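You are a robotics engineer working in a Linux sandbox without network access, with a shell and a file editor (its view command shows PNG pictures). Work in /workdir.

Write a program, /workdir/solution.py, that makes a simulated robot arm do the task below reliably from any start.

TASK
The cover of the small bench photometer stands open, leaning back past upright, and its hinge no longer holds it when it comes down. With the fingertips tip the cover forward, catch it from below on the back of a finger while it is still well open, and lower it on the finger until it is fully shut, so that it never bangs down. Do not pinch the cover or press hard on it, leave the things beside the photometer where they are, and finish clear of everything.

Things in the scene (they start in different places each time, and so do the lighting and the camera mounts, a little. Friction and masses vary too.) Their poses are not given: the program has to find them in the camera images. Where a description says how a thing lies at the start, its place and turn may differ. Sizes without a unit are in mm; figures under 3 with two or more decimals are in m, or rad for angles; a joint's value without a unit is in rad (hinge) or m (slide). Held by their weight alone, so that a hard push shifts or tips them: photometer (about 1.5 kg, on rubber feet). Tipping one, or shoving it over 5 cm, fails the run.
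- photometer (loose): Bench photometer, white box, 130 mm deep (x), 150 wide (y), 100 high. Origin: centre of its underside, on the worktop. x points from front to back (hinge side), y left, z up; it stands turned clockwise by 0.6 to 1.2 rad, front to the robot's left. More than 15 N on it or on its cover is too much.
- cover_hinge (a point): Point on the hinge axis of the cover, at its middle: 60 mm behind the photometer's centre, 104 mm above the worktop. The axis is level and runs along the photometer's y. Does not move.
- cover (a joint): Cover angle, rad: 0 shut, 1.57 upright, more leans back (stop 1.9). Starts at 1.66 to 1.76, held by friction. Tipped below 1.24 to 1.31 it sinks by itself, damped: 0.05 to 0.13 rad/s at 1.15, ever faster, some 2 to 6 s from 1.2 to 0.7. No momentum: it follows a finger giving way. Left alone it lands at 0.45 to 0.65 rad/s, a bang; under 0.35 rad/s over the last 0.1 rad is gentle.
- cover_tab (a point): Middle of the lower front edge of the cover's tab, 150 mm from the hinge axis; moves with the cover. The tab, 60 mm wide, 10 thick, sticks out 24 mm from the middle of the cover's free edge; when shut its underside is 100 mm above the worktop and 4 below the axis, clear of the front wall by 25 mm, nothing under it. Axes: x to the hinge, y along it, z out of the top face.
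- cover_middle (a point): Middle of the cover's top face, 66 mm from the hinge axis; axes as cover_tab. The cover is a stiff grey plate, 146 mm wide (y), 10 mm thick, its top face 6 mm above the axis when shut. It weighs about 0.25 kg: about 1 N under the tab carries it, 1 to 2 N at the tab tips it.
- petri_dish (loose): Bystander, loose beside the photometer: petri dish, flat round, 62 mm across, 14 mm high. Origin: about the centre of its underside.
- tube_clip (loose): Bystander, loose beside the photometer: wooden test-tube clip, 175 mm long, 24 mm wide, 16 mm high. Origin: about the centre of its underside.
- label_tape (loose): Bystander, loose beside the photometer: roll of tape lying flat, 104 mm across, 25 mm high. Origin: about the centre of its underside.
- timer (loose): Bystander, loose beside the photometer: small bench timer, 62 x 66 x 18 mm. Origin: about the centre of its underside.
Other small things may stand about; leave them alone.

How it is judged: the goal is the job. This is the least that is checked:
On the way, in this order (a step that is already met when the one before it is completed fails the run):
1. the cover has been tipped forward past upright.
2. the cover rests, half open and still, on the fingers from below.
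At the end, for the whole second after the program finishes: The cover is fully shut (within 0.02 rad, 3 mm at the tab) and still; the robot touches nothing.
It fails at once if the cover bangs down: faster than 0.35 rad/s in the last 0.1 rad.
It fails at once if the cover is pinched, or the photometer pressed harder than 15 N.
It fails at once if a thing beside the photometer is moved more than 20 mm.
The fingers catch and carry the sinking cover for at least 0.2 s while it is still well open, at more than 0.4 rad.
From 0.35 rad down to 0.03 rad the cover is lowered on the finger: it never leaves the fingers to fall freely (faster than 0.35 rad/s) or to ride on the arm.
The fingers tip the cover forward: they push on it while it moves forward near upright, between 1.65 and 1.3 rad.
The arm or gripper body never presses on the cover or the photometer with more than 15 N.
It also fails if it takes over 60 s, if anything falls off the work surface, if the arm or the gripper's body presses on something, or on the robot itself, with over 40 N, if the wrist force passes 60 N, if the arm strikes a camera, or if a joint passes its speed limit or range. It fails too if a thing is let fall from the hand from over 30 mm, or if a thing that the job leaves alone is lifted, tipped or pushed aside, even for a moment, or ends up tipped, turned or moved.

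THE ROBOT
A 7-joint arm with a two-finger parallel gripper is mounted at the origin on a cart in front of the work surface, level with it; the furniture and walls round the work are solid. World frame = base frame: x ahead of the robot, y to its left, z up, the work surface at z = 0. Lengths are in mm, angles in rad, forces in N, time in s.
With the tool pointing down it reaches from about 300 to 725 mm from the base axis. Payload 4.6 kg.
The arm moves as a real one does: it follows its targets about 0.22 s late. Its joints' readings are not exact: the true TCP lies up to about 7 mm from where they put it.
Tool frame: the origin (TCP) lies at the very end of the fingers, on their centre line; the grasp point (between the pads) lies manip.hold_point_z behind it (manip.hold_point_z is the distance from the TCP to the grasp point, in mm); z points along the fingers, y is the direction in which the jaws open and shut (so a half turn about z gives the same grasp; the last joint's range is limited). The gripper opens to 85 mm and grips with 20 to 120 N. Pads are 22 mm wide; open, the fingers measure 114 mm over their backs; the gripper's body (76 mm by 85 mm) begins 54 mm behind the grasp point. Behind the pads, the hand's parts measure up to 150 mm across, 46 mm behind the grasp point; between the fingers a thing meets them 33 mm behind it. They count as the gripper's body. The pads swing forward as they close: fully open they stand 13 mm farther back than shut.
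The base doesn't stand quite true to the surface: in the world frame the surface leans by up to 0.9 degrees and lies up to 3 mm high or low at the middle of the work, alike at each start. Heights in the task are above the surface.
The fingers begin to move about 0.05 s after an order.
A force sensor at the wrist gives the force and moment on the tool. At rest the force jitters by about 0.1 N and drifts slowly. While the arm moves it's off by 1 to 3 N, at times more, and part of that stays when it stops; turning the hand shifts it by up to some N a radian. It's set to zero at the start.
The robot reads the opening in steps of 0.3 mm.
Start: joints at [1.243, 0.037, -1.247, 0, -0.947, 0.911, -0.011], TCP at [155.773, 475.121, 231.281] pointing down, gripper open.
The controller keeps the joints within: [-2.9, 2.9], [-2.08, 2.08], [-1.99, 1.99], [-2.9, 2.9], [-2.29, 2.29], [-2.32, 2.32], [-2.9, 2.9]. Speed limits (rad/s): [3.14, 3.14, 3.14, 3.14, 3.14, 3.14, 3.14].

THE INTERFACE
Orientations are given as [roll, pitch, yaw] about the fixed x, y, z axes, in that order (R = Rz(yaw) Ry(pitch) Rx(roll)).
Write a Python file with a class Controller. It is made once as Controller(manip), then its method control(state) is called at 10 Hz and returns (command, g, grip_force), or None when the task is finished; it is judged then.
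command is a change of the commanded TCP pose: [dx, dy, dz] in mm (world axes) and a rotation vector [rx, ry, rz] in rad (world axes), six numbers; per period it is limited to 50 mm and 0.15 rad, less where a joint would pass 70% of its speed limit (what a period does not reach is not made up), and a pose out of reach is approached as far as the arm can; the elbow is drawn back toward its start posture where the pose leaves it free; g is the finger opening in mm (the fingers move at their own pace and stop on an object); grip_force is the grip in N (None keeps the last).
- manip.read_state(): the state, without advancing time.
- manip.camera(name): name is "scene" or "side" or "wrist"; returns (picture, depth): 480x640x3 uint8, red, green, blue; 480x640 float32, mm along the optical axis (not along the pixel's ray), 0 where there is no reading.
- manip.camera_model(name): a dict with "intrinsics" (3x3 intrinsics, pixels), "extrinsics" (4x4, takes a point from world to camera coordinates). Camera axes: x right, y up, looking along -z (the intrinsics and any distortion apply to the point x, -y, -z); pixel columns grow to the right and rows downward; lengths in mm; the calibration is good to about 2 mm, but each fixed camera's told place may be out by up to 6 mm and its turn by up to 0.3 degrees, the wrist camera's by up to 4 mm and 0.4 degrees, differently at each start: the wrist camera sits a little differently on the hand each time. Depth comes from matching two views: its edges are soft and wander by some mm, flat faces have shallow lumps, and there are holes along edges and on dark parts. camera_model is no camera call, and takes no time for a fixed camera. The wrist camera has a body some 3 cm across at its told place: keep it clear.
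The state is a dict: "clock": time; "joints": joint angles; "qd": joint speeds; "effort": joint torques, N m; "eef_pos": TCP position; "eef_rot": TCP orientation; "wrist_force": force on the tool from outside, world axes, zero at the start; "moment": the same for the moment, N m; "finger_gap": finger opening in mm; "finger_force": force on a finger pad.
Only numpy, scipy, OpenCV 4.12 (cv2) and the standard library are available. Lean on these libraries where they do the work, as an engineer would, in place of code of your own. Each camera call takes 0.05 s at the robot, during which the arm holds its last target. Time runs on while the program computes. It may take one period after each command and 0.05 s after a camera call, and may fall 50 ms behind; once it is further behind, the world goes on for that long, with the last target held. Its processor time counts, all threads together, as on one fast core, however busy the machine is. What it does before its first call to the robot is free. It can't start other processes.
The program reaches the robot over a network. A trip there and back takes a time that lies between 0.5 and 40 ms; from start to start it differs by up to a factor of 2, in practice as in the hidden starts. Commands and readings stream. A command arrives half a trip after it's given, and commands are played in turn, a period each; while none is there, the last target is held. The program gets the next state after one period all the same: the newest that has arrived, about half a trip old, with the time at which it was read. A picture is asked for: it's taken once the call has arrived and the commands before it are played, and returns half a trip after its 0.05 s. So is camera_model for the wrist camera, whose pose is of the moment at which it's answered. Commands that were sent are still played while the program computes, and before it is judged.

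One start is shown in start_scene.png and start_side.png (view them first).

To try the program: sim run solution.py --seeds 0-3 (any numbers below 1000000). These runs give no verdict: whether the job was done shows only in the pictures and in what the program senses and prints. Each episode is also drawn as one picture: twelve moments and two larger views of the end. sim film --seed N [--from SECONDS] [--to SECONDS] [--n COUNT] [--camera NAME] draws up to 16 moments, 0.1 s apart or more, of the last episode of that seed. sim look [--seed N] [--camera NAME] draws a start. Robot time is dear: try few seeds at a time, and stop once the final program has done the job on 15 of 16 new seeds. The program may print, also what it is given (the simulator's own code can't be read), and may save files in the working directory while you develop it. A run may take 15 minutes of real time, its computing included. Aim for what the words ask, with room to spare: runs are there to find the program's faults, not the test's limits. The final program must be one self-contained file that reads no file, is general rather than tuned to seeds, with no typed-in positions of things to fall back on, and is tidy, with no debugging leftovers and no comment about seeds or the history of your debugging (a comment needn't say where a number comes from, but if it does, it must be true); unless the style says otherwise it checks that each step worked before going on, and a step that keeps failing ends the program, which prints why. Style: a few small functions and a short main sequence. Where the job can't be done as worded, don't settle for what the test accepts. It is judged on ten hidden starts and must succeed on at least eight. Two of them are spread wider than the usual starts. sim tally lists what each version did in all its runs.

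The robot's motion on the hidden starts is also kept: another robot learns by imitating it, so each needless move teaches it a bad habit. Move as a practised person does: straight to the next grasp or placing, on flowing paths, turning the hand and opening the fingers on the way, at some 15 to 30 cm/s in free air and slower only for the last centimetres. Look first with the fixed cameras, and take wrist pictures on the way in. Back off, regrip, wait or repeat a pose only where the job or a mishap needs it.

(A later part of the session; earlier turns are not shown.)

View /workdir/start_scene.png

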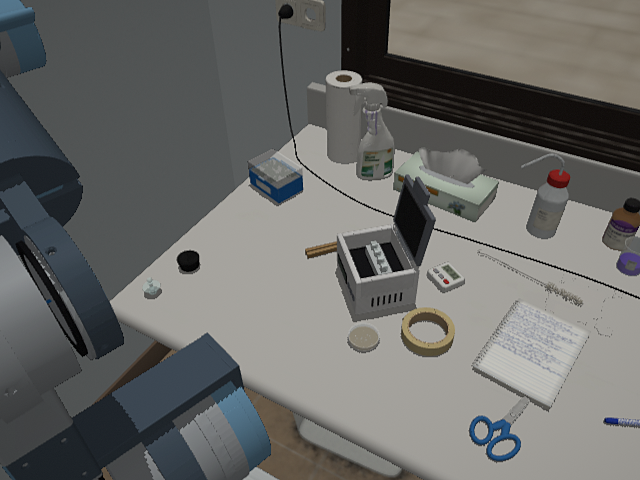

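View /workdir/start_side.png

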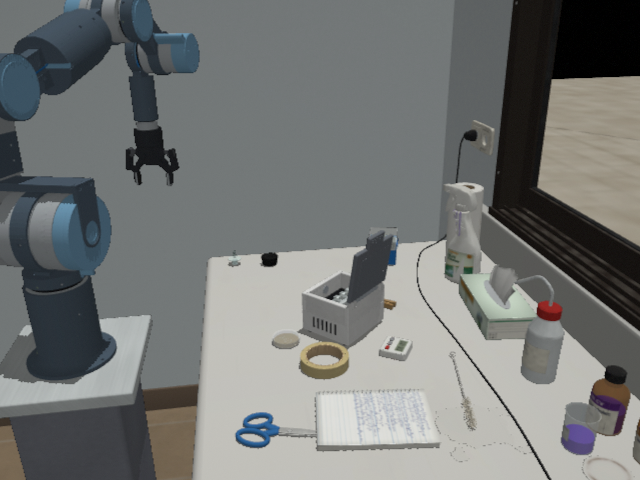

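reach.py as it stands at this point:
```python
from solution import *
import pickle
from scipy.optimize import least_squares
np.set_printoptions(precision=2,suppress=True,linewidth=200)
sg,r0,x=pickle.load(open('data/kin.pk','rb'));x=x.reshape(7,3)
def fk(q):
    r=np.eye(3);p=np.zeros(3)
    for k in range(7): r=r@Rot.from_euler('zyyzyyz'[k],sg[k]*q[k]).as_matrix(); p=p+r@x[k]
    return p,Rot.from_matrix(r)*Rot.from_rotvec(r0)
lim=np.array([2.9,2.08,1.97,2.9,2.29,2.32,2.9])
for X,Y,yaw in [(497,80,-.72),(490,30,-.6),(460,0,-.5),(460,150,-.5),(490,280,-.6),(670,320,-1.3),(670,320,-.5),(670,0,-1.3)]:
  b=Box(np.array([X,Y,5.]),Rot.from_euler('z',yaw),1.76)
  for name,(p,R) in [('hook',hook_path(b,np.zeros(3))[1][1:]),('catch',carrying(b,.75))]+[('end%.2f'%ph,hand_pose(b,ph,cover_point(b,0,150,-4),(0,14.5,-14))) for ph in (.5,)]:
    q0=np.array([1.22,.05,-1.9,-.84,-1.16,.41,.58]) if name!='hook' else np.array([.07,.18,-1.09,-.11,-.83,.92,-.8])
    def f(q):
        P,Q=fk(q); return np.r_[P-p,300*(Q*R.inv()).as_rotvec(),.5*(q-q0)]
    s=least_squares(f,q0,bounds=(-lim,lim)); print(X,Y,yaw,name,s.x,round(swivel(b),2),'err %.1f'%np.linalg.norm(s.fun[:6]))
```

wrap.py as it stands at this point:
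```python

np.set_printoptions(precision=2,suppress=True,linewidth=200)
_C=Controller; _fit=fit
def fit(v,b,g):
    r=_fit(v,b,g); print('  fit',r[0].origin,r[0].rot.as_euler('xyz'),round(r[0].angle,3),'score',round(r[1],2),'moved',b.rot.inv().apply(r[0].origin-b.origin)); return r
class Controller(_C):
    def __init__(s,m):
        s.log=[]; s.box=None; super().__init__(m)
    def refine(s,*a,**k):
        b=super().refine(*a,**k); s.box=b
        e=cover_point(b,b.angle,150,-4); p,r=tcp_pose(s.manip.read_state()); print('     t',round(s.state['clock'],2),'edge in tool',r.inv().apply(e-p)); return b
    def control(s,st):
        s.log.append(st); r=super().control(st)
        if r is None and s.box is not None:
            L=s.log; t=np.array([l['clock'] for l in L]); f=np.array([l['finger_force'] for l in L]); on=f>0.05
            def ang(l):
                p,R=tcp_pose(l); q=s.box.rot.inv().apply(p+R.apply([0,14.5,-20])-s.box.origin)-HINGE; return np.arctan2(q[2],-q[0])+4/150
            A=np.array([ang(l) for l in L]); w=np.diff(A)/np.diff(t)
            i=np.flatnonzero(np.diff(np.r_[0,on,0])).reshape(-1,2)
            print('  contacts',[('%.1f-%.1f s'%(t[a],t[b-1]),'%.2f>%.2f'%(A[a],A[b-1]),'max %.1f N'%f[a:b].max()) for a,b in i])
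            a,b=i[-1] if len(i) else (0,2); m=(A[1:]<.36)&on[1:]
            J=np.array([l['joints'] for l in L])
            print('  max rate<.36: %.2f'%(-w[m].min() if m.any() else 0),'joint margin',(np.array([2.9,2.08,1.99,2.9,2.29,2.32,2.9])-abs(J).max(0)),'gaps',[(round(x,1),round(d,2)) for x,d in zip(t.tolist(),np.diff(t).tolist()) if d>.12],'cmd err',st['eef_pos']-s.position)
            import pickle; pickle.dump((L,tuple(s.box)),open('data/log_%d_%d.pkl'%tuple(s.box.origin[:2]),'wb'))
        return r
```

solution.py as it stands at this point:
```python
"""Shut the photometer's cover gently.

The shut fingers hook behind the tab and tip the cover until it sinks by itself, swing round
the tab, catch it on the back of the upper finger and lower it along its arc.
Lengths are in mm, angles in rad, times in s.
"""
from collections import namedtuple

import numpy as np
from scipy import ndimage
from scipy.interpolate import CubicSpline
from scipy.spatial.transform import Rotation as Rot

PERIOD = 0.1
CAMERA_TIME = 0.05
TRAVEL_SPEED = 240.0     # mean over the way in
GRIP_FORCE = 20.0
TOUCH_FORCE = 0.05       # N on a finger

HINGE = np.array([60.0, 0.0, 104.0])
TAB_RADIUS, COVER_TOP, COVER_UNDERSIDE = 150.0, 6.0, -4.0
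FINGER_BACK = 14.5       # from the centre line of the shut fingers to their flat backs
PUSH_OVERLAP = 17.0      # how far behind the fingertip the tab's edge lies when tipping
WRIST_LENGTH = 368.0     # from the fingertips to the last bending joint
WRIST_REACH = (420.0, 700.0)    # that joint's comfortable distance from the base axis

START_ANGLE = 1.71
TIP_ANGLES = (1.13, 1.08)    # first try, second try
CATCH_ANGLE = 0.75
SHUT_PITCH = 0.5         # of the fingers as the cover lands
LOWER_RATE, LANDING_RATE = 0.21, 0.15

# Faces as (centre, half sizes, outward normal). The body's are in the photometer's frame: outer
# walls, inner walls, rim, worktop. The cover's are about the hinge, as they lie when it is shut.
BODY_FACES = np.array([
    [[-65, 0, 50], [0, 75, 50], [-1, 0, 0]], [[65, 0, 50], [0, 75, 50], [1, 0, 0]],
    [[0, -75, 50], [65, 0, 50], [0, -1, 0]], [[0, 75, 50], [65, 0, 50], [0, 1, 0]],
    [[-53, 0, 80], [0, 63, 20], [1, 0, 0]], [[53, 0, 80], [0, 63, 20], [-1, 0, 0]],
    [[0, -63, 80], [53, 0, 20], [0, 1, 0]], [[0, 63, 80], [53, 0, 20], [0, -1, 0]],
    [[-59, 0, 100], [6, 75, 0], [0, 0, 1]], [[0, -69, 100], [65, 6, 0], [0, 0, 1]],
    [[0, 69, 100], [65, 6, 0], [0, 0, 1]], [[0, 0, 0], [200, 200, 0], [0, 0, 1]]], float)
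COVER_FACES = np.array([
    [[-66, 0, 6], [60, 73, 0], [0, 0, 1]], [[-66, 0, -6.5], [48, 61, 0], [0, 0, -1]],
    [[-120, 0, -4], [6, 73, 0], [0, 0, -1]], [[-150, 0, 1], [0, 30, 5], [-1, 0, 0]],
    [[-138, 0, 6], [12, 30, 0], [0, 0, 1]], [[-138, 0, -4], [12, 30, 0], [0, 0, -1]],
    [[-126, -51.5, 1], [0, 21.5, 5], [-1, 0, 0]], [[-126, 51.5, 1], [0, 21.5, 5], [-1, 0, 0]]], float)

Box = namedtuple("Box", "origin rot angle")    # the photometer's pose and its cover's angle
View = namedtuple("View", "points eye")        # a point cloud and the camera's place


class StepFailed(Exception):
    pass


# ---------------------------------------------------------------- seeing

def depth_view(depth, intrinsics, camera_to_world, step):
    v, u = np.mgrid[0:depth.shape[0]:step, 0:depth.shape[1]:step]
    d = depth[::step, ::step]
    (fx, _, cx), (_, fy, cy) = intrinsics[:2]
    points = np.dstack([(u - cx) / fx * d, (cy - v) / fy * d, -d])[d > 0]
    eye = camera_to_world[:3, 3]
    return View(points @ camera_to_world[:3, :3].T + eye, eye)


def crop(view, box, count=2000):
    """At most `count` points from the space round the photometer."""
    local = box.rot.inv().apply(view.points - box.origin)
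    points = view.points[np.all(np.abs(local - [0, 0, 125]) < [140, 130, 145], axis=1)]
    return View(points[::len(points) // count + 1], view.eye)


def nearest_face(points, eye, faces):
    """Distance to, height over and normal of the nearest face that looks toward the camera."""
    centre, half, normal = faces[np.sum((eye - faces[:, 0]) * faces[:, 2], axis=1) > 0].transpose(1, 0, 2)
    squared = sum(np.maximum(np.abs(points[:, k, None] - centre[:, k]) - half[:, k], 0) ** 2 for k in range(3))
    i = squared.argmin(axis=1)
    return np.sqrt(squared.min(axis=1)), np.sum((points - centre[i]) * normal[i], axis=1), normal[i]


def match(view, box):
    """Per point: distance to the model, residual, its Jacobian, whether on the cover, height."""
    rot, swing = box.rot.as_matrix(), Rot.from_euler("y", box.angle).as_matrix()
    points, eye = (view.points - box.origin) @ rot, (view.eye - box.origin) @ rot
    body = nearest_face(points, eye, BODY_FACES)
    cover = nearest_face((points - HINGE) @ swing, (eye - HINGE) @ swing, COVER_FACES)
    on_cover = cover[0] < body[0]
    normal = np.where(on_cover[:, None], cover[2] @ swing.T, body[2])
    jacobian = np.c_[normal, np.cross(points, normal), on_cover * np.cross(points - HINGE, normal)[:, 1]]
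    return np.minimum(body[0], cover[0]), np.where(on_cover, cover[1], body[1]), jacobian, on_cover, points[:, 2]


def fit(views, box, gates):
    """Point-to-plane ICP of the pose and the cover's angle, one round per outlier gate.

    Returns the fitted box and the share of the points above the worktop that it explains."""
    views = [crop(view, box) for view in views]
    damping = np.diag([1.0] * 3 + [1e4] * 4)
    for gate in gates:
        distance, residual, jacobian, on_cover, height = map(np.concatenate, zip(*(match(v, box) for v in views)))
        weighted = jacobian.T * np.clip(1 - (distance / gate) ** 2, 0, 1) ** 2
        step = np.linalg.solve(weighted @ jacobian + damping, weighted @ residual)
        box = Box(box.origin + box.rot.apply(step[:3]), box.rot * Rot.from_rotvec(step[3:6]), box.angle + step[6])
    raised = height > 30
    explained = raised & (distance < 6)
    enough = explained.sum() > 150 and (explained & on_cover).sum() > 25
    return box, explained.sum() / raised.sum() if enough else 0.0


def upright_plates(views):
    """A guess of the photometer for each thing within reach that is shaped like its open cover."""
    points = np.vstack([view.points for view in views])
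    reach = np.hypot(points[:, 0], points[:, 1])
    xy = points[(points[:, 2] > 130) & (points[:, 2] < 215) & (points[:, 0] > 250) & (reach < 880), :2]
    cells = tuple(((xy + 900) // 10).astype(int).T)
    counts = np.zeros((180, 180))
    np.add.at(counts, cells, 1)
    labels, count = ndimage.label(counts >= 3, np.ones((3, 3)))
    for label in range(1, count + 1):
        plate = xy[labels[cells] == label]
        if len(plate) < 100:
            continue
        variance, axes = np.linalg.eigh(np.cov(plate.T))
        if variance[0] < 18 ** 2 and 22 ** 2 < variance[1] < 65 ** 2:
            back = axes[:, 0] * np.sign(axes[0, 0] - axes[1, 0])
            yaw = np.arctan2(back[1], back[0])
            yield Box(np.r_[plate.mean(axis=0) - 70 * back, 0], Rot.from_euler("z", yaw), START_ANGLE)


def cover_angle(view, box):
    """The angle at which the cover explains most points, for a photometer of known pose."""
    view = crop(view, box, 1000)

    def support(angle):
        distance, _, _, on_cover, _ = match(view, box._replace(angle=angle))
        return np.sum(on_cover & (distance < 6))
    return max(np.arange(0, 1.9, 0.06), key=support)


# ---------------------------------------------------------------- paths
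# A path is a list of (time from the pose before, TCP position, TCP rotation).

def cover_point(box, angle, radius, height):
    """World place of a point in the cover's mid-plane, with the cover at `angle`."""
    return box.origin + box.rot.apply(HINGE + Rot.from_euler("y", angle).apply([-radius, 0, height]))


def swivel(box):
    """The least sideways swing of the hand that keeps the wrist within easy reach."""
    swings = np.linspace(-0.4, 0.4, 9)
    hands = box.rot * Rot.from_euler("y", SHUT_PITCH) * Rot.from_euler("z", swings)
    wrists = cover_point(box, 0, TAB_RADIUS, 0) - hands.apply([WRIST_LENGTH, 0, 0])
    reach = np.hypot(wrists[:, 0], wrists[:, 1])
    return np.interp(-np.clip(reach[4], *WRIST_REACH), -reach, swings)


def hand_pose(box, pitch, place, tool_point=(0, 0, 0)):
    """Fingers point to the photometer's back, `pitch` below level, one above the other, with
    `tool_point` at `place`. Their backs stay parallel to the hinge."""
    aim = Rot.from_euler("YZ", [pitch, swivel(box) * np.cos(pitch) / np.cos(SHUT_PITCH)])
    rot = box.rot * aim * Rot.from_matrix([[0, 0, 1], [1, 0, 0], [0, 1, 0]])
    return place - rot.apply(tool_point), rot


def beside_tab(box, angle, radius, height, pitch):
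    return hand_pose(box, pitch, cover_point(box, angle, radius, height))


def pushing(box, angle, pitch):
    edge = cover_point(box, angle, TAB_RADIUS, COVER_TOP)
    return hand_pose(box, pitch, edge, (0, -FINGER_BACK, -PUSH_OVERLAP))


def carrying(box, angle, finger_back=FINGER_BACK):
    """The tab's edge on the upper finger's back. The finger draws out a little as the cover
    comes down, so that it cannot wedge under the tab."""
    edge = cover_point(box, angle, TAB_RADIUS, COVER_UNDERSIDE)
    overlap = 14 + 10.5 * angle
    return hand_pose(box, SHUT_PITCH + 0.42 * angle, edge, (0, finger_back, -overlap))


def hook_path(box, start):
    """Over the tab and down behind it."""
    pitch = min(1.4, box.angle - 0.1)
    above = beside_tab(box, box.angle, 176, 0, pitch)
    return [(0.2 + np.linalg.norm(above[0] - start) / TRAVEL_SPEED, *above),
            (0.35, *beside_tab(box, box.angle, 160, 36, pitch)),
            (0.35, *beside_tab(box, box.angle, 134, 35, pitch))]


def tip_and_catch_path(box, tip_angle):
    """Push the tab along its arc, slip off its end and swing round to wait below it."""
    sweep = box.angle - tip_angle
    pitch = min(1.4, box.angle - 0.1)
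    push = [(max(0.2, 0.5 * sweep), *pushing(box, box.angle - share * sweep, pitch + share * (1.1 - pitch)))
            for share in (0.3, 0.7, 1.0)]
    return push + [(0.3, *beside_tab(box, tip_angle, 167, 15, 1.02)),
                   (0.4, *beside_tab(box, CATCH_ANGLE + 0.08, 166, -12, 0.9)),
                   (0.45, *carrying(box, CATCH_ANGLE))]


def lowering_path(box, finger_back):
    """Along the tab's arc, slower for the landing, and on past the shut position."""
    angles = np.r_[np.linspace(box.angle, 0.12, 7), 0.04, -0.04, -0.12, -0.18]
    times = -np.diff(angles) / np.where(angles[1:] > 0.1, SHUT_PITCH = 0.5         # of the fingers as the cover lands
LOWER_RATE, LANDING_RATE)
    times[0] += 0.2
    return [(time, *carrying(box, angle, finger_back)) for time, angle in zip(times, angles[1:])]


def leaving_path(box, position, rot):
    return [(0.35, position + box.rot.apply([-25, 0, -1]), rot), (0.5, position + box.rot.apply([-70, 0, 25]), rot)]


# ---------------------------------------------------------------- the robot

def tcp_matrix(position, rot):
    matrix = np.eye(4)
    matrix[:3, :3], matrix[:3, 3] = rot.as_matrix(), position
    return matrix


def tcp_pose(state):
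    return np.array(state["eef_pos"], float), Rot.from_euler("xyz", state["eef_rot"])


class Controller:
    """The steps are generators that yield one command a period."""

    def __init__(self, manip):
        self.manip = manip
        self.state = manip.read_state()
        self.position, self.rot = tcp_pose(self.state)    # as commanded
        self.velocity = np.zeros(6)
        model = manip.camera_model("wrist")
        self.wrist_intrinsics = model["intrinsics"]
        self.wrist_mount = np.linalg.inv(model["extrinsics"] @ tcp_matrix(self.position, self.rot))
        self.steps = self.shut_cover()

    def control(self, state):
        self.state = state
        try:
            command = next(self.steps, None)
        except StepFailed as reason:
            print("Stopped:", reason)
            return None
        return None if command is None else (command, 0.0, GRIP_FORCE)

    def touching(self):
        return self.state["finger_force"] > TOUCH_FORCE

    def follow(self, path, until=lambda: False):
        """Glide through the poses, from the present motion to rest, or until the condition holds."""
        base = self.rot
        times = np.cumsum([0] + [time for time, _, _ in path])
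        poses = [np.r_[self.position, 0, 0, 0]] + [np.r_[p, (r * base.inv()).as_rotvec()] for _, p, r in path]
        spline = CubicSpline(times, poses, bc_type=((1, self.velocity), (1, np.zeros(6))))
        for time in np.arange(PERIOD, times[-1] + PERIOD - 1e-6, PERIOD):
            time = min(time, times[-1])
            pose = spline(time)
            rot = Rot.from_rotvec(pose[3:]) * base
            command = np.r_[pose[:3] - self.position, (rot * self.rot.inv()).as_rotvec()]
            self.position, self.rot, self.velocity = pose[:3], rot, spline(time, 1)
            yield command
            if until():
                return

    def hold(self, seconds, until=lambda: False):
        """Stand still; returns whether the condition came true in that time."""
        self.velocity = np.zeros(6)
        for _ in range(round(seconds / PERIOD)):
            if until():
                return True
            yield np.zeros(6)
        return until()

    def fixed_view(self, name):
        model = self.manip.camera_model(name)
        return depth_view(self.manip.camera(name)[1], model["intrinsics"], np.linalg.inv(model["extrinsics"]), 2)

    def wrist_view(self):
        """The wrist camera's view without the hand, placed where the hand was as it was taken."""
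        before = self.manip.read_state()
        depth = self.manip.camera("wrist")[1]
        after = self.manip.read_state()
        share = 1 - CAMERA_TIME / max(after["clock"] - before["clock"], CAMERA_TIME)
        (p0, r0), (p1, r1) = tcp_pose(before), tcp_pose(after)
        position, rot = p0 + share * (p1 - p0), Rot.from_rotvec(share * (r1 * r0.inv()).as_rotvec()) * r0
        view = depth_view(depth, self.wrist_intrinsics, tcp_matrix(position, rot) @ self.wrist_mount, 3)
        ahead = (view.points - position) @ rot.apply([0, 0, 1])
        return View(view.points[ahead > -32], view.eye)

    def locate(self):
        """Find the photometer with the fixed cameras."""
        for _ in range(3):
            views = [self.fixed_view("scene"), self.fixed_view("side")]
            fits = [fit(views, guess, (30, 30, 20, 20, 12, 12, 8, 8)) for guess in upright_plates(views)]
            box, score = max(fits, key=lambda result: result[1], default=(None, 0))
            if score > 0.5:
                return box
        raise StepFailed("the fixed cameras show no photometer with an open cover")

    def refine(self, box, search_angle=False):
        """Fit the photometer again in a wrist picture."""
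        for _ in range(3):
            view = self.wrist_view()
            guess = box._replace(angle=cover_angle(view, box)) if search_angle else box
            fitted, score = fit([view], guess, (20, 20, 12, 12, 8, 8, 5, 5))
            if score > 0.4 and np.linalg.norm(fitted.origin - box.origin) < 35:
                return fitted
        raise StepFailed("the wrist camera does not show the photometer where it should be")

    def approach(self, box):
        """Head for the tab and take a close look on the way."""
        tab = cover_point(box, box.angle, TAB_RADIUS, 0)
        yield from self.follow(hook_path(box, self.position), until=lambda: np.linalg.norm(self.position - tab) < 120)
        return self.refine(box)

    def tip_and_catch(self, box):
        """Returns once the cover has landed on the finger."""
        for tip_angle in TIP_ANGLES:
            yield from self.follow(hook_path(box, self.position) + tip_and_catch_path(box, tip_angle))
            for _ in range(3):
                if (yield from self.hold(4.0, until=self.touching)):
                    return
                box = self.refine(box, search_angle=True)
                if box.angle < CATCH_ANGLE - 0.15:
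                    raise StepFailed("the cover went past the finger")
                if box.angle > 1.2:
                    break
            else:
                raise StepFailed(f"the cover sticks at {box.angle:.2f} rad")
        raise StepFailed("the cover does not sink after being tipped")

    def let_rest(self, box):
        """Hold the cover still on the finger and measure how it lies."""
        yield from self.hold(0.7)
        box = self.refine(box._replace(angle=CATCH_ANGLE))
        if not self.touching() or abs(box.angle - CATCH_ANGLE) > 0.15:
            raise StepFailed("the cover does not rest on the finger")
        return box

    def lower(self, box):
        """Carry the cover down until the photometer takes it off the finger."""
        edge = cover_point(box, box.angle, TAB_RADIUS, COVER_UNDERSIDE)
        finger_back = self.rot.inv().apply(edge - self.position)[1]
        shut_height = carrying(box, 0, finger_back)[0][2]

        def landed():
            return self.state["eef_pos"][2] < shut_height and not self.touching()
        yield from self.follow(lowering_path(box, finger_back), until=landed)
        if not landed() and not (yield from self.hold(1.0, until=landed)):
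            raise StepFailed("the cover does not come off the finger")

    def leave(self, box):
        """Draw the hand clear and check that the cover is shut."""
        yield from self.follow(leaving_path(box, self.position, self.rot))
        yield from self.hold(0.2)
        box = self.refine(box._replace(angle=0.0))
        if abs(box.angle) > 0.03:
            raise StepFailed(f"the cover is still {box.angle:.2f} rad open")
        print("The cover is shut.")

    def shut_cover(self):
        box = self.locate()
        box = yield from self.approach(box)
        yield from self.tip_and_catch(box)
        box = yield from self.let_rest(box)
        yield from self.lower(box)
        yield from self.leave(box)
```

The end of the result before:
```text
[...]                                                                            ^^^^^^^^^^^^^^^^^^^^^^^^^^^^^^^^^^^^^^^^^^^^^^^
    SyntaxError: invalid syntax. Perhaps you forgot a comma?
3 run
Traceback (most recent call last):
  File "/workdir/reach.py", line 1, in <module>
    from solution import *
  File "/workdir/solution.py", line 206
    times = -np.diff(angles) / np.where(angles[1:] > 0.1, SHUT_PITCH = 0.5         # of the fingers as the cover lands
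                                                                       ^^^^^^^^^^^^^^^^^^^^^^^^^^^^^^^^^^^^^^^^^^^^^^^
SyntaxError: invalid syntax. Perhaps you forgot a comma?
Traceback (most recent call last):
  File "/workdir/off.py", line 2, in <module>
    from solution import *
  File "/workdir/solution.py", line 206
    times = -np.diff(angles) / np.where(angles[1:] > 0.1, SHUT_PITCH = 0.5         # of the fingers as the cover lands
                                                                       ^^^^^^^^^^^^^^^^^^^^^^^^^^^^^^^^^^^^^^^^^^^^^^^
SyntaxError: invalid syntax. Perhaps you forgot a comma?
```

```bash
cd /workdir; python3 - <<'E'
s=open('solution.py').read()
s=s.replace("0.1, SHUT_PITCH = 0.5         # of the fingers as the cover lands\nLOWER","0.1, LOWER")
open('solution.py','w').write(s)
E
python3 reach.py && python3 off.py | tail -18 | cut -c1-130 | head -9 && cat solution.py wrap.py > dev.py && python3 -m py_compile dev.py && sim run dev.py --seeds 7-9
```

```text
497 80 -0.72 hook [ 0.09  0.19 -1.07 -0.13 -0.83  0.94 -0.79] -0.06 err 0.0
497 80 -0.72 catch [ 1.   -0.14 -1.77 -0.74 -1.24  0.43  0.15] -0.06 err 0.0
497 80 -0.72 end0.50 [ 1.28  0.24 -1.89 -0.89 -1.16  0.51  0.69] -0.06 err 0.0
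490 30 -0.6 hook [ 0.04  0.21 -1.05 -0.16 -0.82  0.96 -0.96] -0.33 err 0.0
490 30 -0.6 catch [ 0.94 -0.13 -1.78 -0.75 -1.28  0.47  0.04] -0.33 err 0.0
490 30 -0.6 end0.50 [ 1.19  0.27 -1.88 -0.85 -1.19  0.56  0.61] -0.33 err 0.0
460 0 -0.5 hook [ 0.01  0.12 -1.14 -0.15 -0.86  0.91 -1.09] -0.4 err 0.0
460 0 -0.5 catch [ 0.99 -0.28 -1.93 -0.76 -1.39  0.39 -0.01] -0.4 err 0.0
460 0 -0.5 end0.50 [ 1.27  0.23 -1.97 -0.81 -1.43  0.33  0.65] -0.4 err 0.0
460 150 -0.5 hook [ 0.26  0.15 -1.11 -0.14 -0.85  0.93 -0.84] -0.17 err 0.0
460 150 -0.5 catch [ 1.19 -0.15 -1.78 -0.73 -1.27  0.47  0.13] -0.17 err 0.0
460 150 -0.5 end0.50 [ 1.46  0.24 -1.88 -0.85 -1.17  0.56  0.67] -0.17 err 0.0
490 280 -0.6 hook [ 0.44  0.34 -0.92 -0.15 -0.75  1.04 -0.57] 0.0 err 0.0
490 280 -0.6 catch [ 1.22  0.18 -1.46 -0.73 -1.06  0.63  0.23] 0.0 err 0.0
490 280 -0.6 end0.50 [ 1.44  0.53 -1.52 -0.91 -1.02  0.69  0.64] 0.0 err 0.0
670 320 -1.3 hook [ 0.37  0.79 -0.41 -0.19 -0.45  1.42  0.03] 0.4 err 0.0
670 320 -1.3 catch [ 0.91  0.98 -0.53 -0.8  -0.5   1.26  0.41] 0.4 err 0.0
670 320 -1.3 end0.50 [ 1.03  1.34 -0.41 -1.06 -0.39  1.38  0.51] 0.4 err 0.0
670 320 -0.5 hook [ 0.37  1.17 -0.   -0.14  0.    1.8  -0.74] 0.0 err 21.9
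670 320 -0.5 catch [ 0.95  0.47 -1.15 -0.76 -0.8   0.65 -0.05] 0.0 err 0.0
670 320 -0.5 end0.50 [ 1.16  0.68 -1.33 -1.08 -0.85  0.59  0.43] 0.0 err 0.0
670 0 -1.3 hook [-0.08  0.71 -0.5  -0.17 -0.52  1.34 -0.4 ] 0.0 err 0.0
670 0 -1.3 catch [ 0.55  0.63 -0.94 -0.74 -0.82  0.94  0.2 ] 0.0 err 0.0
670 0 -1.3 end0.50 [ 0.71  0.94 -0.93 -0.95 -0.79  1.    0.49] 0.0 err 0.0
1.31 0 0 [21.55 11.82] {'rel': array([4.84, 1.14]), 'arr': array([5.8 , 0.93]), 'catch': array([6.28, 0.75])}
1.31 6 0 [21.23  9.44] {'rel': array([4.86, 1.17]), 'arr': array([5.8, 1. ]), 'catch': array([6.48, 0.77])}
1.31 -6 0 [24.53 14.42] {'rel': array([4.8 , 1.11]), 'arr': array([5.8 , 0.85]), 'catch': array([6.14, 0.71])}
1.31 0 6 [27.49 17.36] {'rel': array([4.76, 1.17]), 'arr': array([5.8 , 0.98]), 'catch': array([6.42, 0.77])}
1.31 0 -6 [15.61  6.38] {'rel': array([4.82, 1.12]), 'arr': array([5.8 , 0.89]), 'catch': array([6.22, 0.72])}
1.31 5 5 [26.07 14.47] {'rel': array([4.8 , 1.19]), 'arr': array([5.8 , 1.03]), 'catch': array([6.56, 0.79])}
1.31 -5 -5 [18.38  9.56] {'rel': array([4.8, 1.1]), 'arr': array([5.8 , 0.83]), 'catch': array([6.12, 0.7 ])}
1.31 -5 5 [28.23 18.49] {'rel': array([4.76, 1.14]), 'arr': array([5.8 , 0.91]), 'catch': array([6.22, 0.75])}
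1.31 5 -5 [16.3   5.18] {'rel': array([4.92, 1.13]), 'arr': array([5.8 , 0.94]), 'catch': array([6.34, 0.75])}
seed 7: ran (14.9 s)
  peaks (forces smoothed over 0.04 s; joint_speed as a share of its limit): {'wrist_N': 2.38, 'joint_speed': 0.16}
  printed:
      fit [557.75 284.91   3.84] [-0.02  0.02 -1.06] 1.629 score 0.76 moved [-2.39  4.05  3.84]
      fit [566.73 283.42   8.24] [ 0.    0.01 -1.05] 1.685 score 0.73 moved [5.6  7.05 4.61]
         t 1.96 edge in tool [ 37.43 159.16  38.35]
      fit [563.35 285.13   7.35] [-0.    0.01 -1.06] 0.764 score 0.71 moved [-3.15 -2.09 -0.91]
         t 7.93 edge in tool [ -0.61  14.34 -23.02]
      fit [564.76 286.89   6.27] [-0.01  0.01 -1.06] 0.009 score 0.96 moved [-0.82  2.09 -1.09]
         t 13.52 edge in tool [-5.16 30.99 54.22]
    The cover is shut.
      contacts [('3.8-4.5 s', '1.88>1.41', 'max 0.8 N'), ('7.2-12.3 s', '0.77>0.03', 'max 0.3 N')]
      max rate<.36: 0.21 joint margin [1.66 0.99 0.74 1.98 1.34 0.96 2.31] gaps [(0.0, 0.24), (2.0, 0.18), (7.9, 0.18)] cmd err [ 1.06 -1.47 -1.39]
seed 8: ran (16.02 s)
  peaks (forces smoothed over 0.04 s; joint_speed as a share of its limit): {'wrist_N': 2.71, 'joint_speed': 0.24}
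  printed:
      fit [497.34  76.82   5.1 ] [-0.    0.01 -0.71] 1.742 score 0.71 moved [-1.81 14.61  5.1 ]
      fit [501.96  79.32   9.45] [ 0.01  0.   -0.72] 1.75 score 0.75 moved [1.81 4.89 4.4 ]
         t 2.47 edge in tool [-20.53 125.18  45.16]
      fit [496.77  85.96   7.25] [ 0.01  0.01 -0.72] 0.79 score 0.73 moved [-8.28  1.51 -2.22]
         t 8.85 edge in tool [  1.73  13.95 -25.62]
      fit [493.5   87.68   3.42] [ 0.01  0.01 -0.72] 0.0 score 0.97 moved [-3.57 -0.91 -3.84]
         t 14.63 edge in tool [ 2.09 27.54 53.48]
    The cover is shut.
      contacts [('4.2-5.0 s', '1.95>1.48', 'max 0.9 N'), ('8.2-13.4 s', '0.82>0.03', 'max 0.4 N')]
      max rate<.36: 0.22 joint margin [1.49 1.81 0.04 1.99 1.22 1.36 2.1 ] gaps [(0.0, 0.25), (2.5, 0.18), (8.8, 0.18)] cmd err [ 1.77 -1.1  -1.33]
seed 9: ran (15.35 s)
  peaks (forces smoothed over 0.04 s; joint_speed as a share of its limit): {'wrist_N': 2.76, 'joint_speed': 0.26}
  printed:
      fit [636.5   89.64   2.6 ] [-0.01  0.02 -0.74] 1.677 score 0.74 moved [ 0.13 14.9   2.6 ]
      fit [649.09  84.63   9.46] [ 0.01  0.   -0.73] 1.688 score 0.73 moved [12.5   4.74  7.2 ]
         t 2.78 edge in tool [ -4.   150.03  45.25]
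      fit [644.7   88.21   9.46] [ 0.01  0.01 -0.72] 0.788 score 0.74 moved [-5.66 -0.23 -0.01]
         t 8.17 edge in tool [  0.07  16.89 -25.51]
      fit [641.05  90.56   6.19] [ 0.01  0.01 -0.72] 0.003 score 0.98 moved [-4.27 -0.69 -3.3 ]
         t 13.95 edge in tool [-0.49 30.87 52.31]
    The cover is shut.
      contacts [('4.7-5.3 s', '1.89>1.47', 'max 1.0 N'), ('7.5-12.8 s', '0.80>0.01', 'max 0.6 N')]
      max rate<.36: 0.21 joint margin [1.66 1.38 0.19 1.8  1.29 1.03 2.09] gaps [(0.0, 0.27), (2.8, 0.18), (8.2, 0.18)] cmd err [ 1.9  -1.17 -1.38]
seed 7 drawn, picture: /workdir/pics/film_26_7.png
seed 8 drawn, picture: /workdir/pics/film_26_8.png
seed 9 drawn, picture: /workdir/pics/film_26_9.png
3 run
```

```bash
cd /workdir; python3 - <<'E'
s=open('wrap.py').read()
s=s.replace("R.apply([0,14.5,-20])","R.apply([0,14.5,-15])")
s=s.replace("            J=np","""            p,R=tcp_pose(L[b-1]); print('  at release, shut tab edge in tool',R.inv().apply(cover_point(s.box,0,150,-4)-p),'ff',f[b-10:b+1],'swivel %.2f'%swivel(s.box))
            J=np""")
open('wrap.py','w').write(s)
E
sim film --seed 8 --from 12.3 --to 14.5 --n 12 --camera wrist
(cat solution.py wrap.py; echo "TIP_ANGLES=(1.38,1.08); WRIST_REACH=(300.,430.)") > dev.py; sim run dev.py --seeds 2
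(cat solution.py wrap.py; echo "WRIST_REACH=(600.,700.)") > dev.py; sim run dev.py --seeds 1
```

```text
picture: /workdir/pics/part_0_8.png
seed 2: ran (21.74 s)
  peaks (forces smoothed over 0.04 s; joint_speed as a share of its limit): {'wrist_N': 3.15, 'joint_speed': 0.42}
  printed:
      fit [608.81  32.74   2.55] [ 0.01  0.01 -1.15] 1.702 score 0.75 moved [-3.93  3.89  2.55]
      fit [611.64  25.74   6.61] [ 0.01  0.   -1.14] 1.696 score 0.75 moved [ 7.52 -0.21  4.11]
         t 2.89 edge in tool [ 13.29 127.25  50.93]
      fit [609.41  30.47   5.64] [ 0.    0.01 -1.14] 1.43 score 0.77 moved [-5.23 -0.07 -0.98]
         t 10.07 edge in tool [ -6.52 107.99   0.41]
      fit [609.13  30.27   5.69] [ 0.01  0.01 -1.14] 0.757 score 0.69 moved [-5.16 -0.41 -0.93]
         t 14.76 edge in tool [ -0.73  15.61 -21.98]
      fit [619.09  37.89   3.37] [-0.    0.01 -1.14] 0.005 score 0.96 moved [-2.69 12.23 -2.41]
         t 20.34 edge in tool [-14.35  30.32  53.15]
    The cover is shut.
      contacts [('4.7-5.1 s', '1.91>1.69', 'max 1.1 N'), ('12.0-12.4 s', '1.66>1.40', 'max 0.8 N'), ('14.1-19.1 s', '0.77>0.01', 'max 0.4 N')]
      at release, shut tab edge in tool [ 12.72  12.76 -10.05] ff [0.21 0.22 0.23 0.24 0.25 0.28 0.33 0.38 0.27 0.24 0.  ] swivel 0.40
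      max rate<.36: 0.22 joint margin [1.66 1.7  0.05 1.74 1.26 1.28 2.05] gaps [(0.0, 0.28), (2.9, 0.18), (10.1, 0.18), (14.8, 0.18)] cmd err [ 1.11 -1.85 -1.62]
seed 2 drawn, picture: /workdir/pics/film_27_2.png
1 run
seed 1: ran (15.26 s)
  peaks (forces smoothed over 0.04 s; joint_speed as a share of its limit): {'wrist_N': 2.46, 'joint_speed': 0.2}
  printed:
      fit [574.03 137.34   2.85] [-0.01  0.02 -0.64] 1.727 score 0.73 moved [-2.14 15.5   2.85]
      fit [574.33 138.11   7.19] [ 0.01  0.   -0.62] 1.737 score 0.73 moved [-0.29  0.77  4.33]
         t 2.48 edge in tool [-11.28 141.21  46.69]
      fit [571.39 141.63   5.27] [ 0.01  0.01 -0.62] 0.76 score 0.74 moved [-4.43  1.12 -1.95]
         t 8.27 edge in tool [  1.04  12.63 -23.12]
      fit [570.64 143.04   1.99] [ 0.    0.02 -0.63] 0.005 score 0.98 moved [-1.39  0.68 -3.3 ]
         t 13.86 edge in tool [27.93 27.11 49.19]
    The cover is shut.
      contacts [('4.3-5.1 s', '1.97>1.43', 'max 1.0 N'), ('7.6-12.7 s', '0.79>0.03', 'max 0.6 N')]
      at release, shut tab edge in tool [  1.19   9.75 -13.98] ff [0.19 0.2  0.21 0.21 0.22 0.22 0.22 0.22 0.22 0.22 0.  ] swivel -0.40
      max rate<.36: 0.21 joint margin [1.66 1.41 0.59 2.01 1.3  1.12 2.11] gaps [(0.0, 0.27), (2.5, 0.18), (8.3, 0.19)] cmd err [ 2.   -0.98 -1.4 ]
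seed 1 drawn, picture: /workdir/pics/film_28_1.png
1 run
```

View /workdir/pics/part_0_8.png

View /workdir/pics/film_27_2.png

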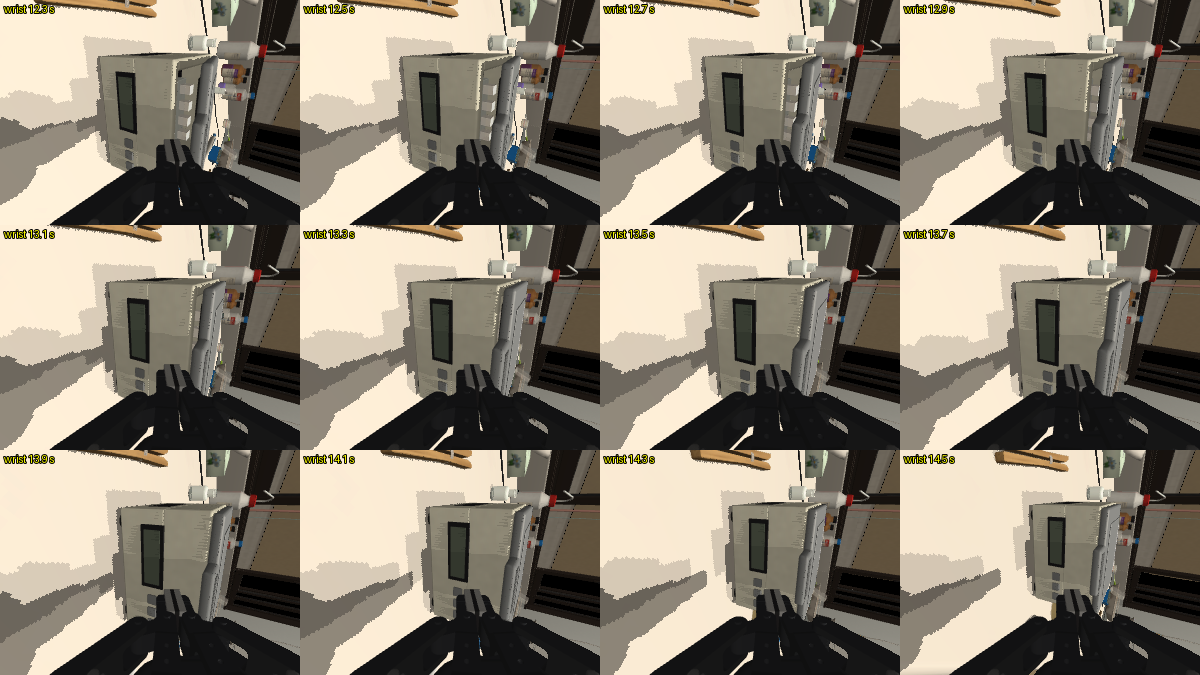

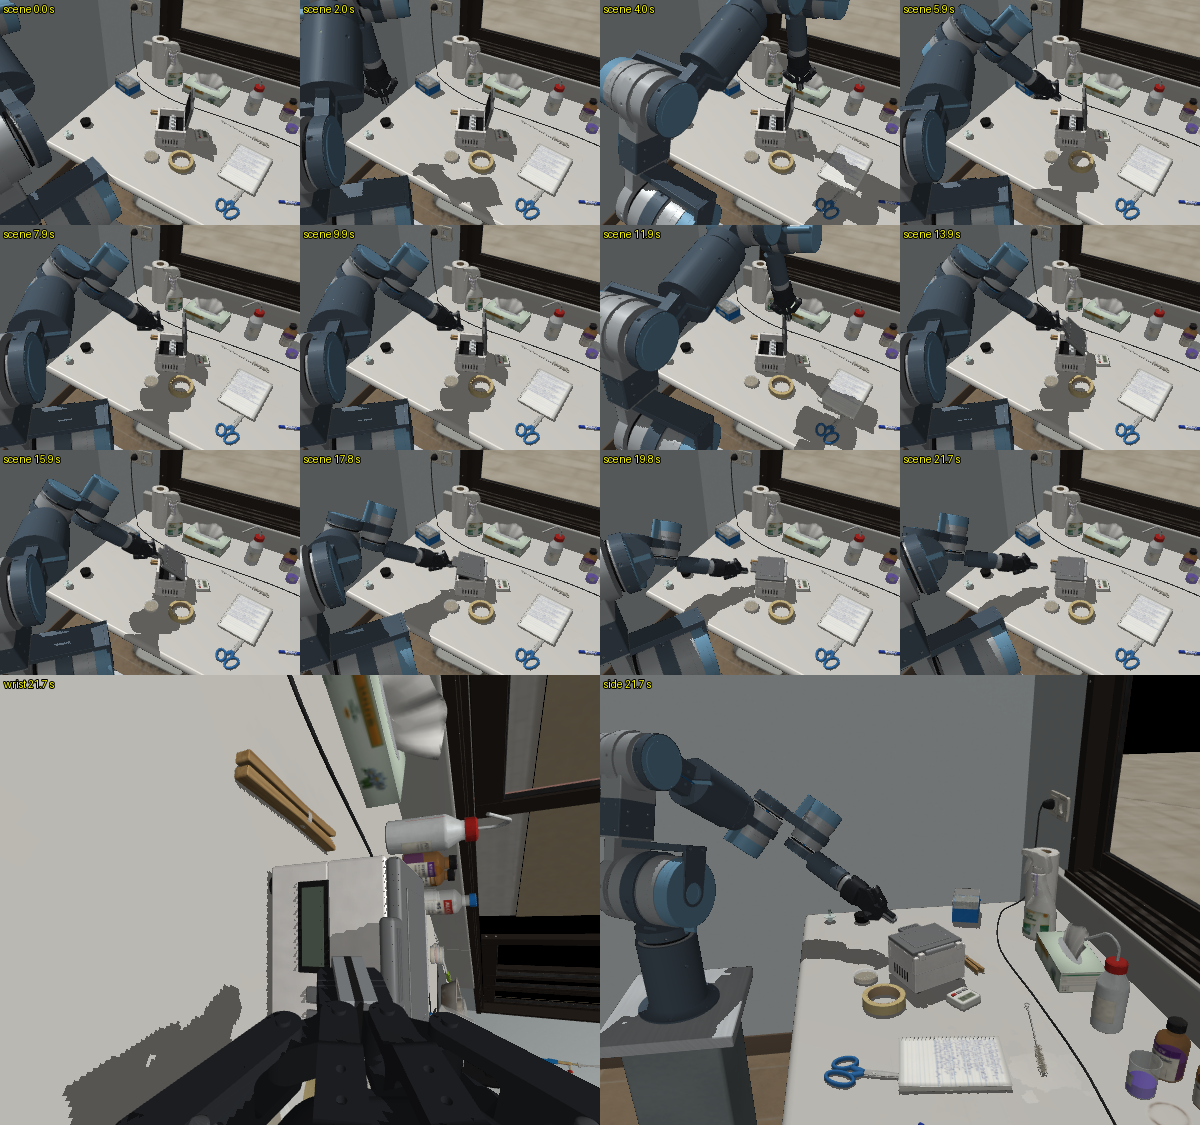

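```bash
cd /workdir; python3 - <<'E'
s=open('solution.py').read()
s=s.replace("overlap = 14 + 10.5 * angle","overlap = 15 + 10 * angle")
a=s.index('    def tip_and_catch(self'); b=s.index('    def let_rest')
s=s[:a]+'''    def await_cover(self, box):
        """Wait for the cover to land on the finger. Returns None then, or the box if it stays up."""
        for _ in range(3):
            if (yield from self.hold(4.0, until=self.touching)):
                return None
            box = self.refine(box, search_angle=True)
            if box.angle > SINKING_ANGLE:
                return box
            if box.angle < CATCH_ANGLE - 0.15:
                raise StepFailed("the cover went past the finger")
        raise StepFailed(f"the cover sticks at {box.angle:.2f} rad")

    def tip_and_catch(self, box):
        for tip_angle in TIP_ANGLES:
            yield from self.follow(hook_path(box, self.position) + tip_and_catch_path(box, tip_angle))
            box = yield from self.await_cover(box)
            if box is None:
                return
        raise StepFailed("the cover does not sink after being tipped")

'''+s[b:]
s=s.replace("CATCH_ANGLE = 0.75\n","SINKING_ANGLE = 1.2      # below this the cover surely sinks by itself\nCATCH_ANGLE = 0.75\n")
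s=s.replace("TIP_ANGLES = (1.13, 1.08)    # first try, second try","TIP_ANGLES = (1.13, 1.08)    # first try, second try")
s=s.replace('''        self.velocity = np.zeros(6)
        model =''','''        self.velocity = np.zeros(6)
        self.touch_height = np.inf                        # of the TCP when a finger last touched
        model =''')
s=s.replace('''        self.state = state
        try:''','''        self.state = state
        if self.touching():
            self.touch_height = state["eef_pos"][2]
        try:''')
s=s.replace('''come off the finger")
''','''come off the finger")
        if self.touch_height > shut_height + 15:
            raise StepFailed("the cover left the finger before it was shut")
''')
s=s.replace("if abs(box.angle) > 0.03:","if box.angle > 0.02:")
s=s.replace("LOWER_RATE, LANDING_RATE = 0.21, 0.15\n","LOWER_RATE, LANDING_RATE = 0.21, 0.15    # rad/s\n")
s=s.replace("TRAVEL_SPEED = 240.0     # mean over the way in","TRAVEL_SPEED = 240.0     # mm/s, mean over the way in")
open('solution.py','w').write(s)
w=open('wrap.py').read()
w=w.replace("print('  fit',r[0].origin,r[0].rot.as_euler('xyz'),","print('  fit',r[0].origin,round(r[0].rot.as_euler('xyz')[2],2),")
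open('wrap.py','w').write(w)
E
cat solution.py wrap.py > dev.py && python3 -m py_compile dev.py && sim run dev.py --seeds 100-107 | grep -v drawn
```

```text
seed 100: ran (14.45 s)
  peaks (forces smoothed over 0.04 s; joint_speed as a share of its limit): {'wrist_N': 2.5, 'joint_speed': 0.16}
  printed:
      fit [543.61 210.81   4.83] -1.17 1.772 score 0.75 moved [-12.45  11.61   4.83]
      fit [548.45 214.19  10.08] -1.17 1.76 score 0.73 moved [-1.31  5.65  5.36]
         t 2.18 edge in tool [ 27.92 136.44  40.2 ]
      fit [545.58 217.48   8.35] -1.17 0.776 score 0.71 moved [-4.13 -1.38 -1.75]
         t 7.37 edge in tool [ -0.75  14.75 -23.93]
      fit [544.12 218.64   6.69] -1.17 0.003 score 0.97 moved [-1.62 -0.9  -1.68]
         t 13.05 edge in tool [-2.49 30.47 53.06]
    The cover is shut.
      contacts [('4.0-4.8 s', '1.99>1.44', 'max 0.8 N'), ('6.7-11.8 s', '0.78>0.00', 'max 0.6 N')]
      at release, shut tab edge in tool [ -0.94  13.34 -15.79] ff [0.27 0.27 0.28 0.29 0.29 0.29 0.29 0.29 0.29 0.29 0.  ] swivel 0.02
      max rate<.36: 0.22 joint margin [1.66 0.98 0.74 2.04 1.31 0.87 2.27] gaps [(0.0, 0.27), (2.2, 0.18), (7.4, 0.18)] cmd err [ 0.95 -1.7  -1.53]
seed 101: ran (15.17 s)
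  peaks (forces smoothed over 0.04 s; joint_speed as a share of its limit): {'wrist_N': 2.37, 'joint_speed': 0.19}
  printed:
      fit [534.56 168.67  -2.87] -0.84 1.704 score 0.63 moved [-2.9  16.06 -2.87]
      fit [541.68 166.87  10.66] -0.83 1.713 score 0.75 moved [ 5.87  3.99 13.66]
         t 2.25 edge in tool [  0.41 144.58  35.3 ]
      fit [537.07 169.82   9.2 ] -0.83 0.781 score 0.72 moved [-5.28 -1.46 -1.48]
         t 8.12 edge in tool [ -0.31  15.61 -24.47]
      fit [534.28 171.66   6.12] -0.83 0.002 score 0.98 moved [-3.2  -0.83 -3.11]
         t 13.79 edge in tool [-0.44 29.02 52.75]
    The cover is shut.
      contacts [('4.0-4.7 s', '1.95>1.46', 'max 0.9 N'), ('7.4-12.6 s', '0.80>0.01', 'max 0.6 N')]
      at release, shut tab edge in tool [ -0.33  12.37 -16.28] ff [0.24 0.25 0.23 0.24 0.25 0.24 0.24 0.23 0.23 0.22 0.03] swivel 0.00
      max rate<.36: 0.22 joint margin [1.59 1.54 0.42 1.98 1.29 1.26 2.23] gaps [(0.0, 0.24), (2.2, 0.17), (8.1, 0.18)] cmd err [ 1.48 -1.13 -1.18]
seed 102: ran (15.34 s)
  peaks (forces smoothed over 0.04 s; joint_speed as a share of its limit): {'wrist_N': 2.66, 'joint_speed': 0.18}
  printed:
      fit [531.63 134.81  -0.29] -1.01 1.692 score 0.78 moved [-6.03  5.49 -0.29]
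      fit [539.43 135.73   5.2 ] -1.01 1.753 score 0.76 moved [3.18 7.03 5.67]
         t 2.38 edge in tool [  9.18 139.06  41.59]
      fit [537.58 137.18   4.49] -1.01 0.759 score 0.71 moved [-2.21 -0.8  -0.72]
         t 8.36 edge in tool [ -0.05  14.97 -22.73]
      fit [536.28 138.14   3.22] -1.01 0.002 score 0.98 moved [-1.49 -0.6  -1.28]
         t 13.94 edge in tool [-0.26 30.69 53.3 ]
    The cover is shut.
      contacts [('4.2-5.0 s', '1.97>1.42', 'max 0.9 N'), ('7.7-12.7 s', '0.76>0.00', 'max 0.6 N')]
      at release, shut tab edge in tool [ -0.14  13.7  -15.62] ff [0.17 0.18 0.19 0.19 0.2  0.2  0.19 0.2  0.19 0.08 0.  ] swivel 0.00
      max rate<.36: 0.22 joint margin [1.66 1.4  0.56 2.02 1.28 1.27 2.22] gaps [(0.0, 0.26), (2.4, 0.18), (8.4, 0.18)] cmd err [ 1.42 -1.55 -1.39]
seed 103: ran (16.57 s)
  peaks (forces smoothed over 0.04 s; joint_speed as a share of its limit): {'wrist_N': 2.77, 'joint_speed': 0.25}
  printed:
      fit [509.81  -9.1    5.54] -0.68 1.705 score 0.57 moved [ 1.24 18.26  5.54]
      fit [521.66 -13.26   7.56] -0.68 1.679 score 0.75 moved [11.91  4.2   1.57]
         t 2.69 edge in tool [-27.28 147.69  59.18]
      fit [518.21  -8.46   7.39] -0.68 0.788 score 0.73 moved [-5.7   1.58 -0.19]
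         t 9.38 edge in tool [  0.92  17.07 -26.05]
      fit [515.41  -5.61   4.23] -0.68 0.001 score 0.99 moved [-3.93  0.43 -3.2 ]
         t 15.17 edge in tool [19.13 31.13 48.82]
    The cover is shut.
      contacts [('4.6-5.3 s', '1.89>1.43', 'max 0.9 N'), ('8.7-14.0 s', '0.79>-0.01', 'max 0.4 N')]
      at release, shut tab edge in tool [  0.02  14.75 -17.58] ff [0.17 0.18 0.19 0.19 0.19 0.19 0.2  0.23 0.19 0.21 0.  ] swivel -0.28
      max rate<.36: 0.23 joint margin [1.66 1.81 0.03 1.99 1.18 1.32 1.93] gaps [(0.0, 0.28), (2.7, 0.18), (9.4, 0.19)] cmd err [ 1.97 -1.1  -1.42]
seed 104: ran (15.29 s)
  peaks (forces smoothed over 0.04 s; joint_speed as a share of its limit): {'wrist_N': 2.53, 'joint_speed': 0.18}
  printed:
      fit [513.42 135.94   0.73] -1.12 1.762 score 0.71 moved [-7.39 12.02  0.73]
      fit [517.96 135.91   8.99] -1.12 1.716 score 0.74 moved [2.   4.06 8.27]
         t 2.26 edge in tool [ 13.79 140.43  42.91]
      fit [514.38 139.22   6.91] -1.11 0.773 score 0.72 moved [-4.53 -1.79 -2.09]
         t 8.23 edge in tool [ -1.04  14.21 -23.61]
      fit [513.11 140.68   4.64] -1.11 0.005 score 0.98 moved [-1.84 -0.5  -2.29]
         t 13.91 edge in tool [-0.28 29.7  53.01]
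    The cover is shut.
      contacts [('4.0-4.7 s', '1.94>1.46', 'max 0.9 N'), ('7.5-12.7 s', '0.79>0.01', 'max 0.5 N')]
      at release, shut tab edge in tool [ -0.22  12.75 -15.81] ff [0.19 0.19 0.2  0.21 0.21 0.2  0.21 0.2  0.21 0.2  0.  ] swivel 0.00
      max rate<.36: 0.22 joint margin [1.66 1.31 0.64 2.07 1.26 1.16 2.2 ] gaps [(0.0, 0.24), (2.3, 0.17), (8.2, 0.18)] cmd err [ 1.12 -1.64 -1.26]
seed 105: ran (15.32 s)
  peaks (forces smoothed over 0.04 s; joint_speed as a share of its limit): {'wrist_N': 3.07, 'joint_speed': 0.19}
  printed:
      fit [545.48 156.43   4.99] -0.87 1.769 score 0.63 moved [-2.66 14.19  4.99]
      fit [553.82 160.31   8.22] -0.89 1.736 score 0.75 moved [2.42 8.79 3.45]
         t 2.37 edge in tool [  2.85 130.93  47.67]
      fit [547.41 165.03   9.37] -0.88 0.803 score 0.73 moved [-7.72 -1.97  1.12]
         t 8.15 edge in tool [ -0.82  18.94 -28.13]
      fit [545.44 167.38   7.7 ] -0.89 0.007 score 0.98 moved [-3.05 -0.03 -1.7 ]
         t 13.93 edge in tool [ 0.46 34.15 51.98]
    The cover is shut.
      contacts [('4.2-4.8 s', '1.97>1.48', 'max 1.5 N'), ('7.5-12.7 s', '0.79>-0.02', 'max 0.6 N')]
      at release, shut tab edge in tool [  0.55  16.68 -16.73] ff [0.22 0.24 0.24 0.25 0.24 0.24 0.24 0.23 0.23 0.23 0.  ] swivel 0.00
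      max rate<.36: 0.22 joint margin [1.63 1.47 0.49 1.99 1.29 1.23 2.24] gaps [(0.0, 0.25), (2.4, 0.18), (8.2, 0.18)] cmd err [ 1.53 -1.29 -1.27]
seed 106: ran (16.32 s)
  peaks (forces smoothed over 0.04 s; joint_speed as a share of its limit): {'wrist_N': 2.45, 'joint_speed': 0.24}
  printed:
      fit [647.98  11.1   -0.14] -0.93 1.653 score 0.74 moved [-0.15 11.96 -0.14]
      fit [654.4    7.74   8.72] -0.92 1.665 score 0.72 moved [6.36 3.06 9.02]
         t 2.98 edge in tool [  2.45 148.75  44.97]
      fit [650.23  13.63   7.79] -0.91 0.788 score 0.71 moved [-7.21  0.23 -0.98]
         t 9.16 edge in tool [ -0.24  15.52 -26.19]
      fit [647.97  16.33   4.12] -0.91 0.001 score 0.97 moved [-3.47 -0.17 -3.72]
         t 14.93 edge in tool [-0.04 29.14 52.33]
    The cover is shut.
      contacts [('4.9-5.5 s', '1.87>1.47', 'max 0.9 N'), ('8.5-13.7 s', '0.81>0.00', 'max 0.5 N')]
      at release, shut tab edge in tool [  0.06  12.83 -16.84] ff [0.2  0.2  0.21 0.21 0.21 0.21 0.22 0.21 0.21 0.21 0.  ] swivel 0.00
      max rate<.36: 0.22 joint margin [1.66 1.39 0.31 1.84 1.27 1.03 2.16] gaps [(0.0, 0.26), (3.0, 0.18), (9.2, 0.17)] cmd err [ 1.48 -1.37 -1.28]
seed 107: ran (14.31 s)
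  peaks (forces smoothed over 0.04 s; joint_speed as a share of its limit): {'wrist_N': 2.39, 'joint_speed': 0.21}
  printed:
      fit [505.62 163.48   1.05] -0.76 1.662 score 0.63 moved [-4.95 15.13  1.05]
      fit [517.71 162.69   8.72] -0.75 1.685 score 0.72 moved [9.1  7.78 7.89]
         t 2.17 edge in tool [ -6.54 153.01  38.4 ]
      fit [514.05 163.7    8.17] -0.74 0.77 score 0.72 moved [-3.36 -1.77 -0.56]
         t 7.24 edge in tool [ -0.87  15.86 -23.94]
      fit [510.97 164.93   4.99] -0.75 -0.001 score 0.97 moved [-3.04 -1.21 -3.22]
         t 12.92 edge in tool [-0.49 29.47 52.75]
    The cover is shut.
      contacts [('4.0-4.6 s', '1.87>1.45', 'max 0.9 N'), ('6.5-11.7 s', '0.78>0.00', 'max 0.6 N')]
      at release, shut tab edge in tool [ -0.33  13.38 -16.6 ] ff [0.25 0.27 0.29 0.34 0.33 0.28 0.28 0.29 0.29 0.29 0.  ] swivel 0.00
      max rate<.36: 0.22 joint margin [1.5  1.69 0.24 1.98 1.27 1.31 2.19] gaps [(0.0, 0.25), (2.2, 0.17), (7.2, 0.17)] cmd err [ 1.7  -1.15 -1.4 ]
8 run
```

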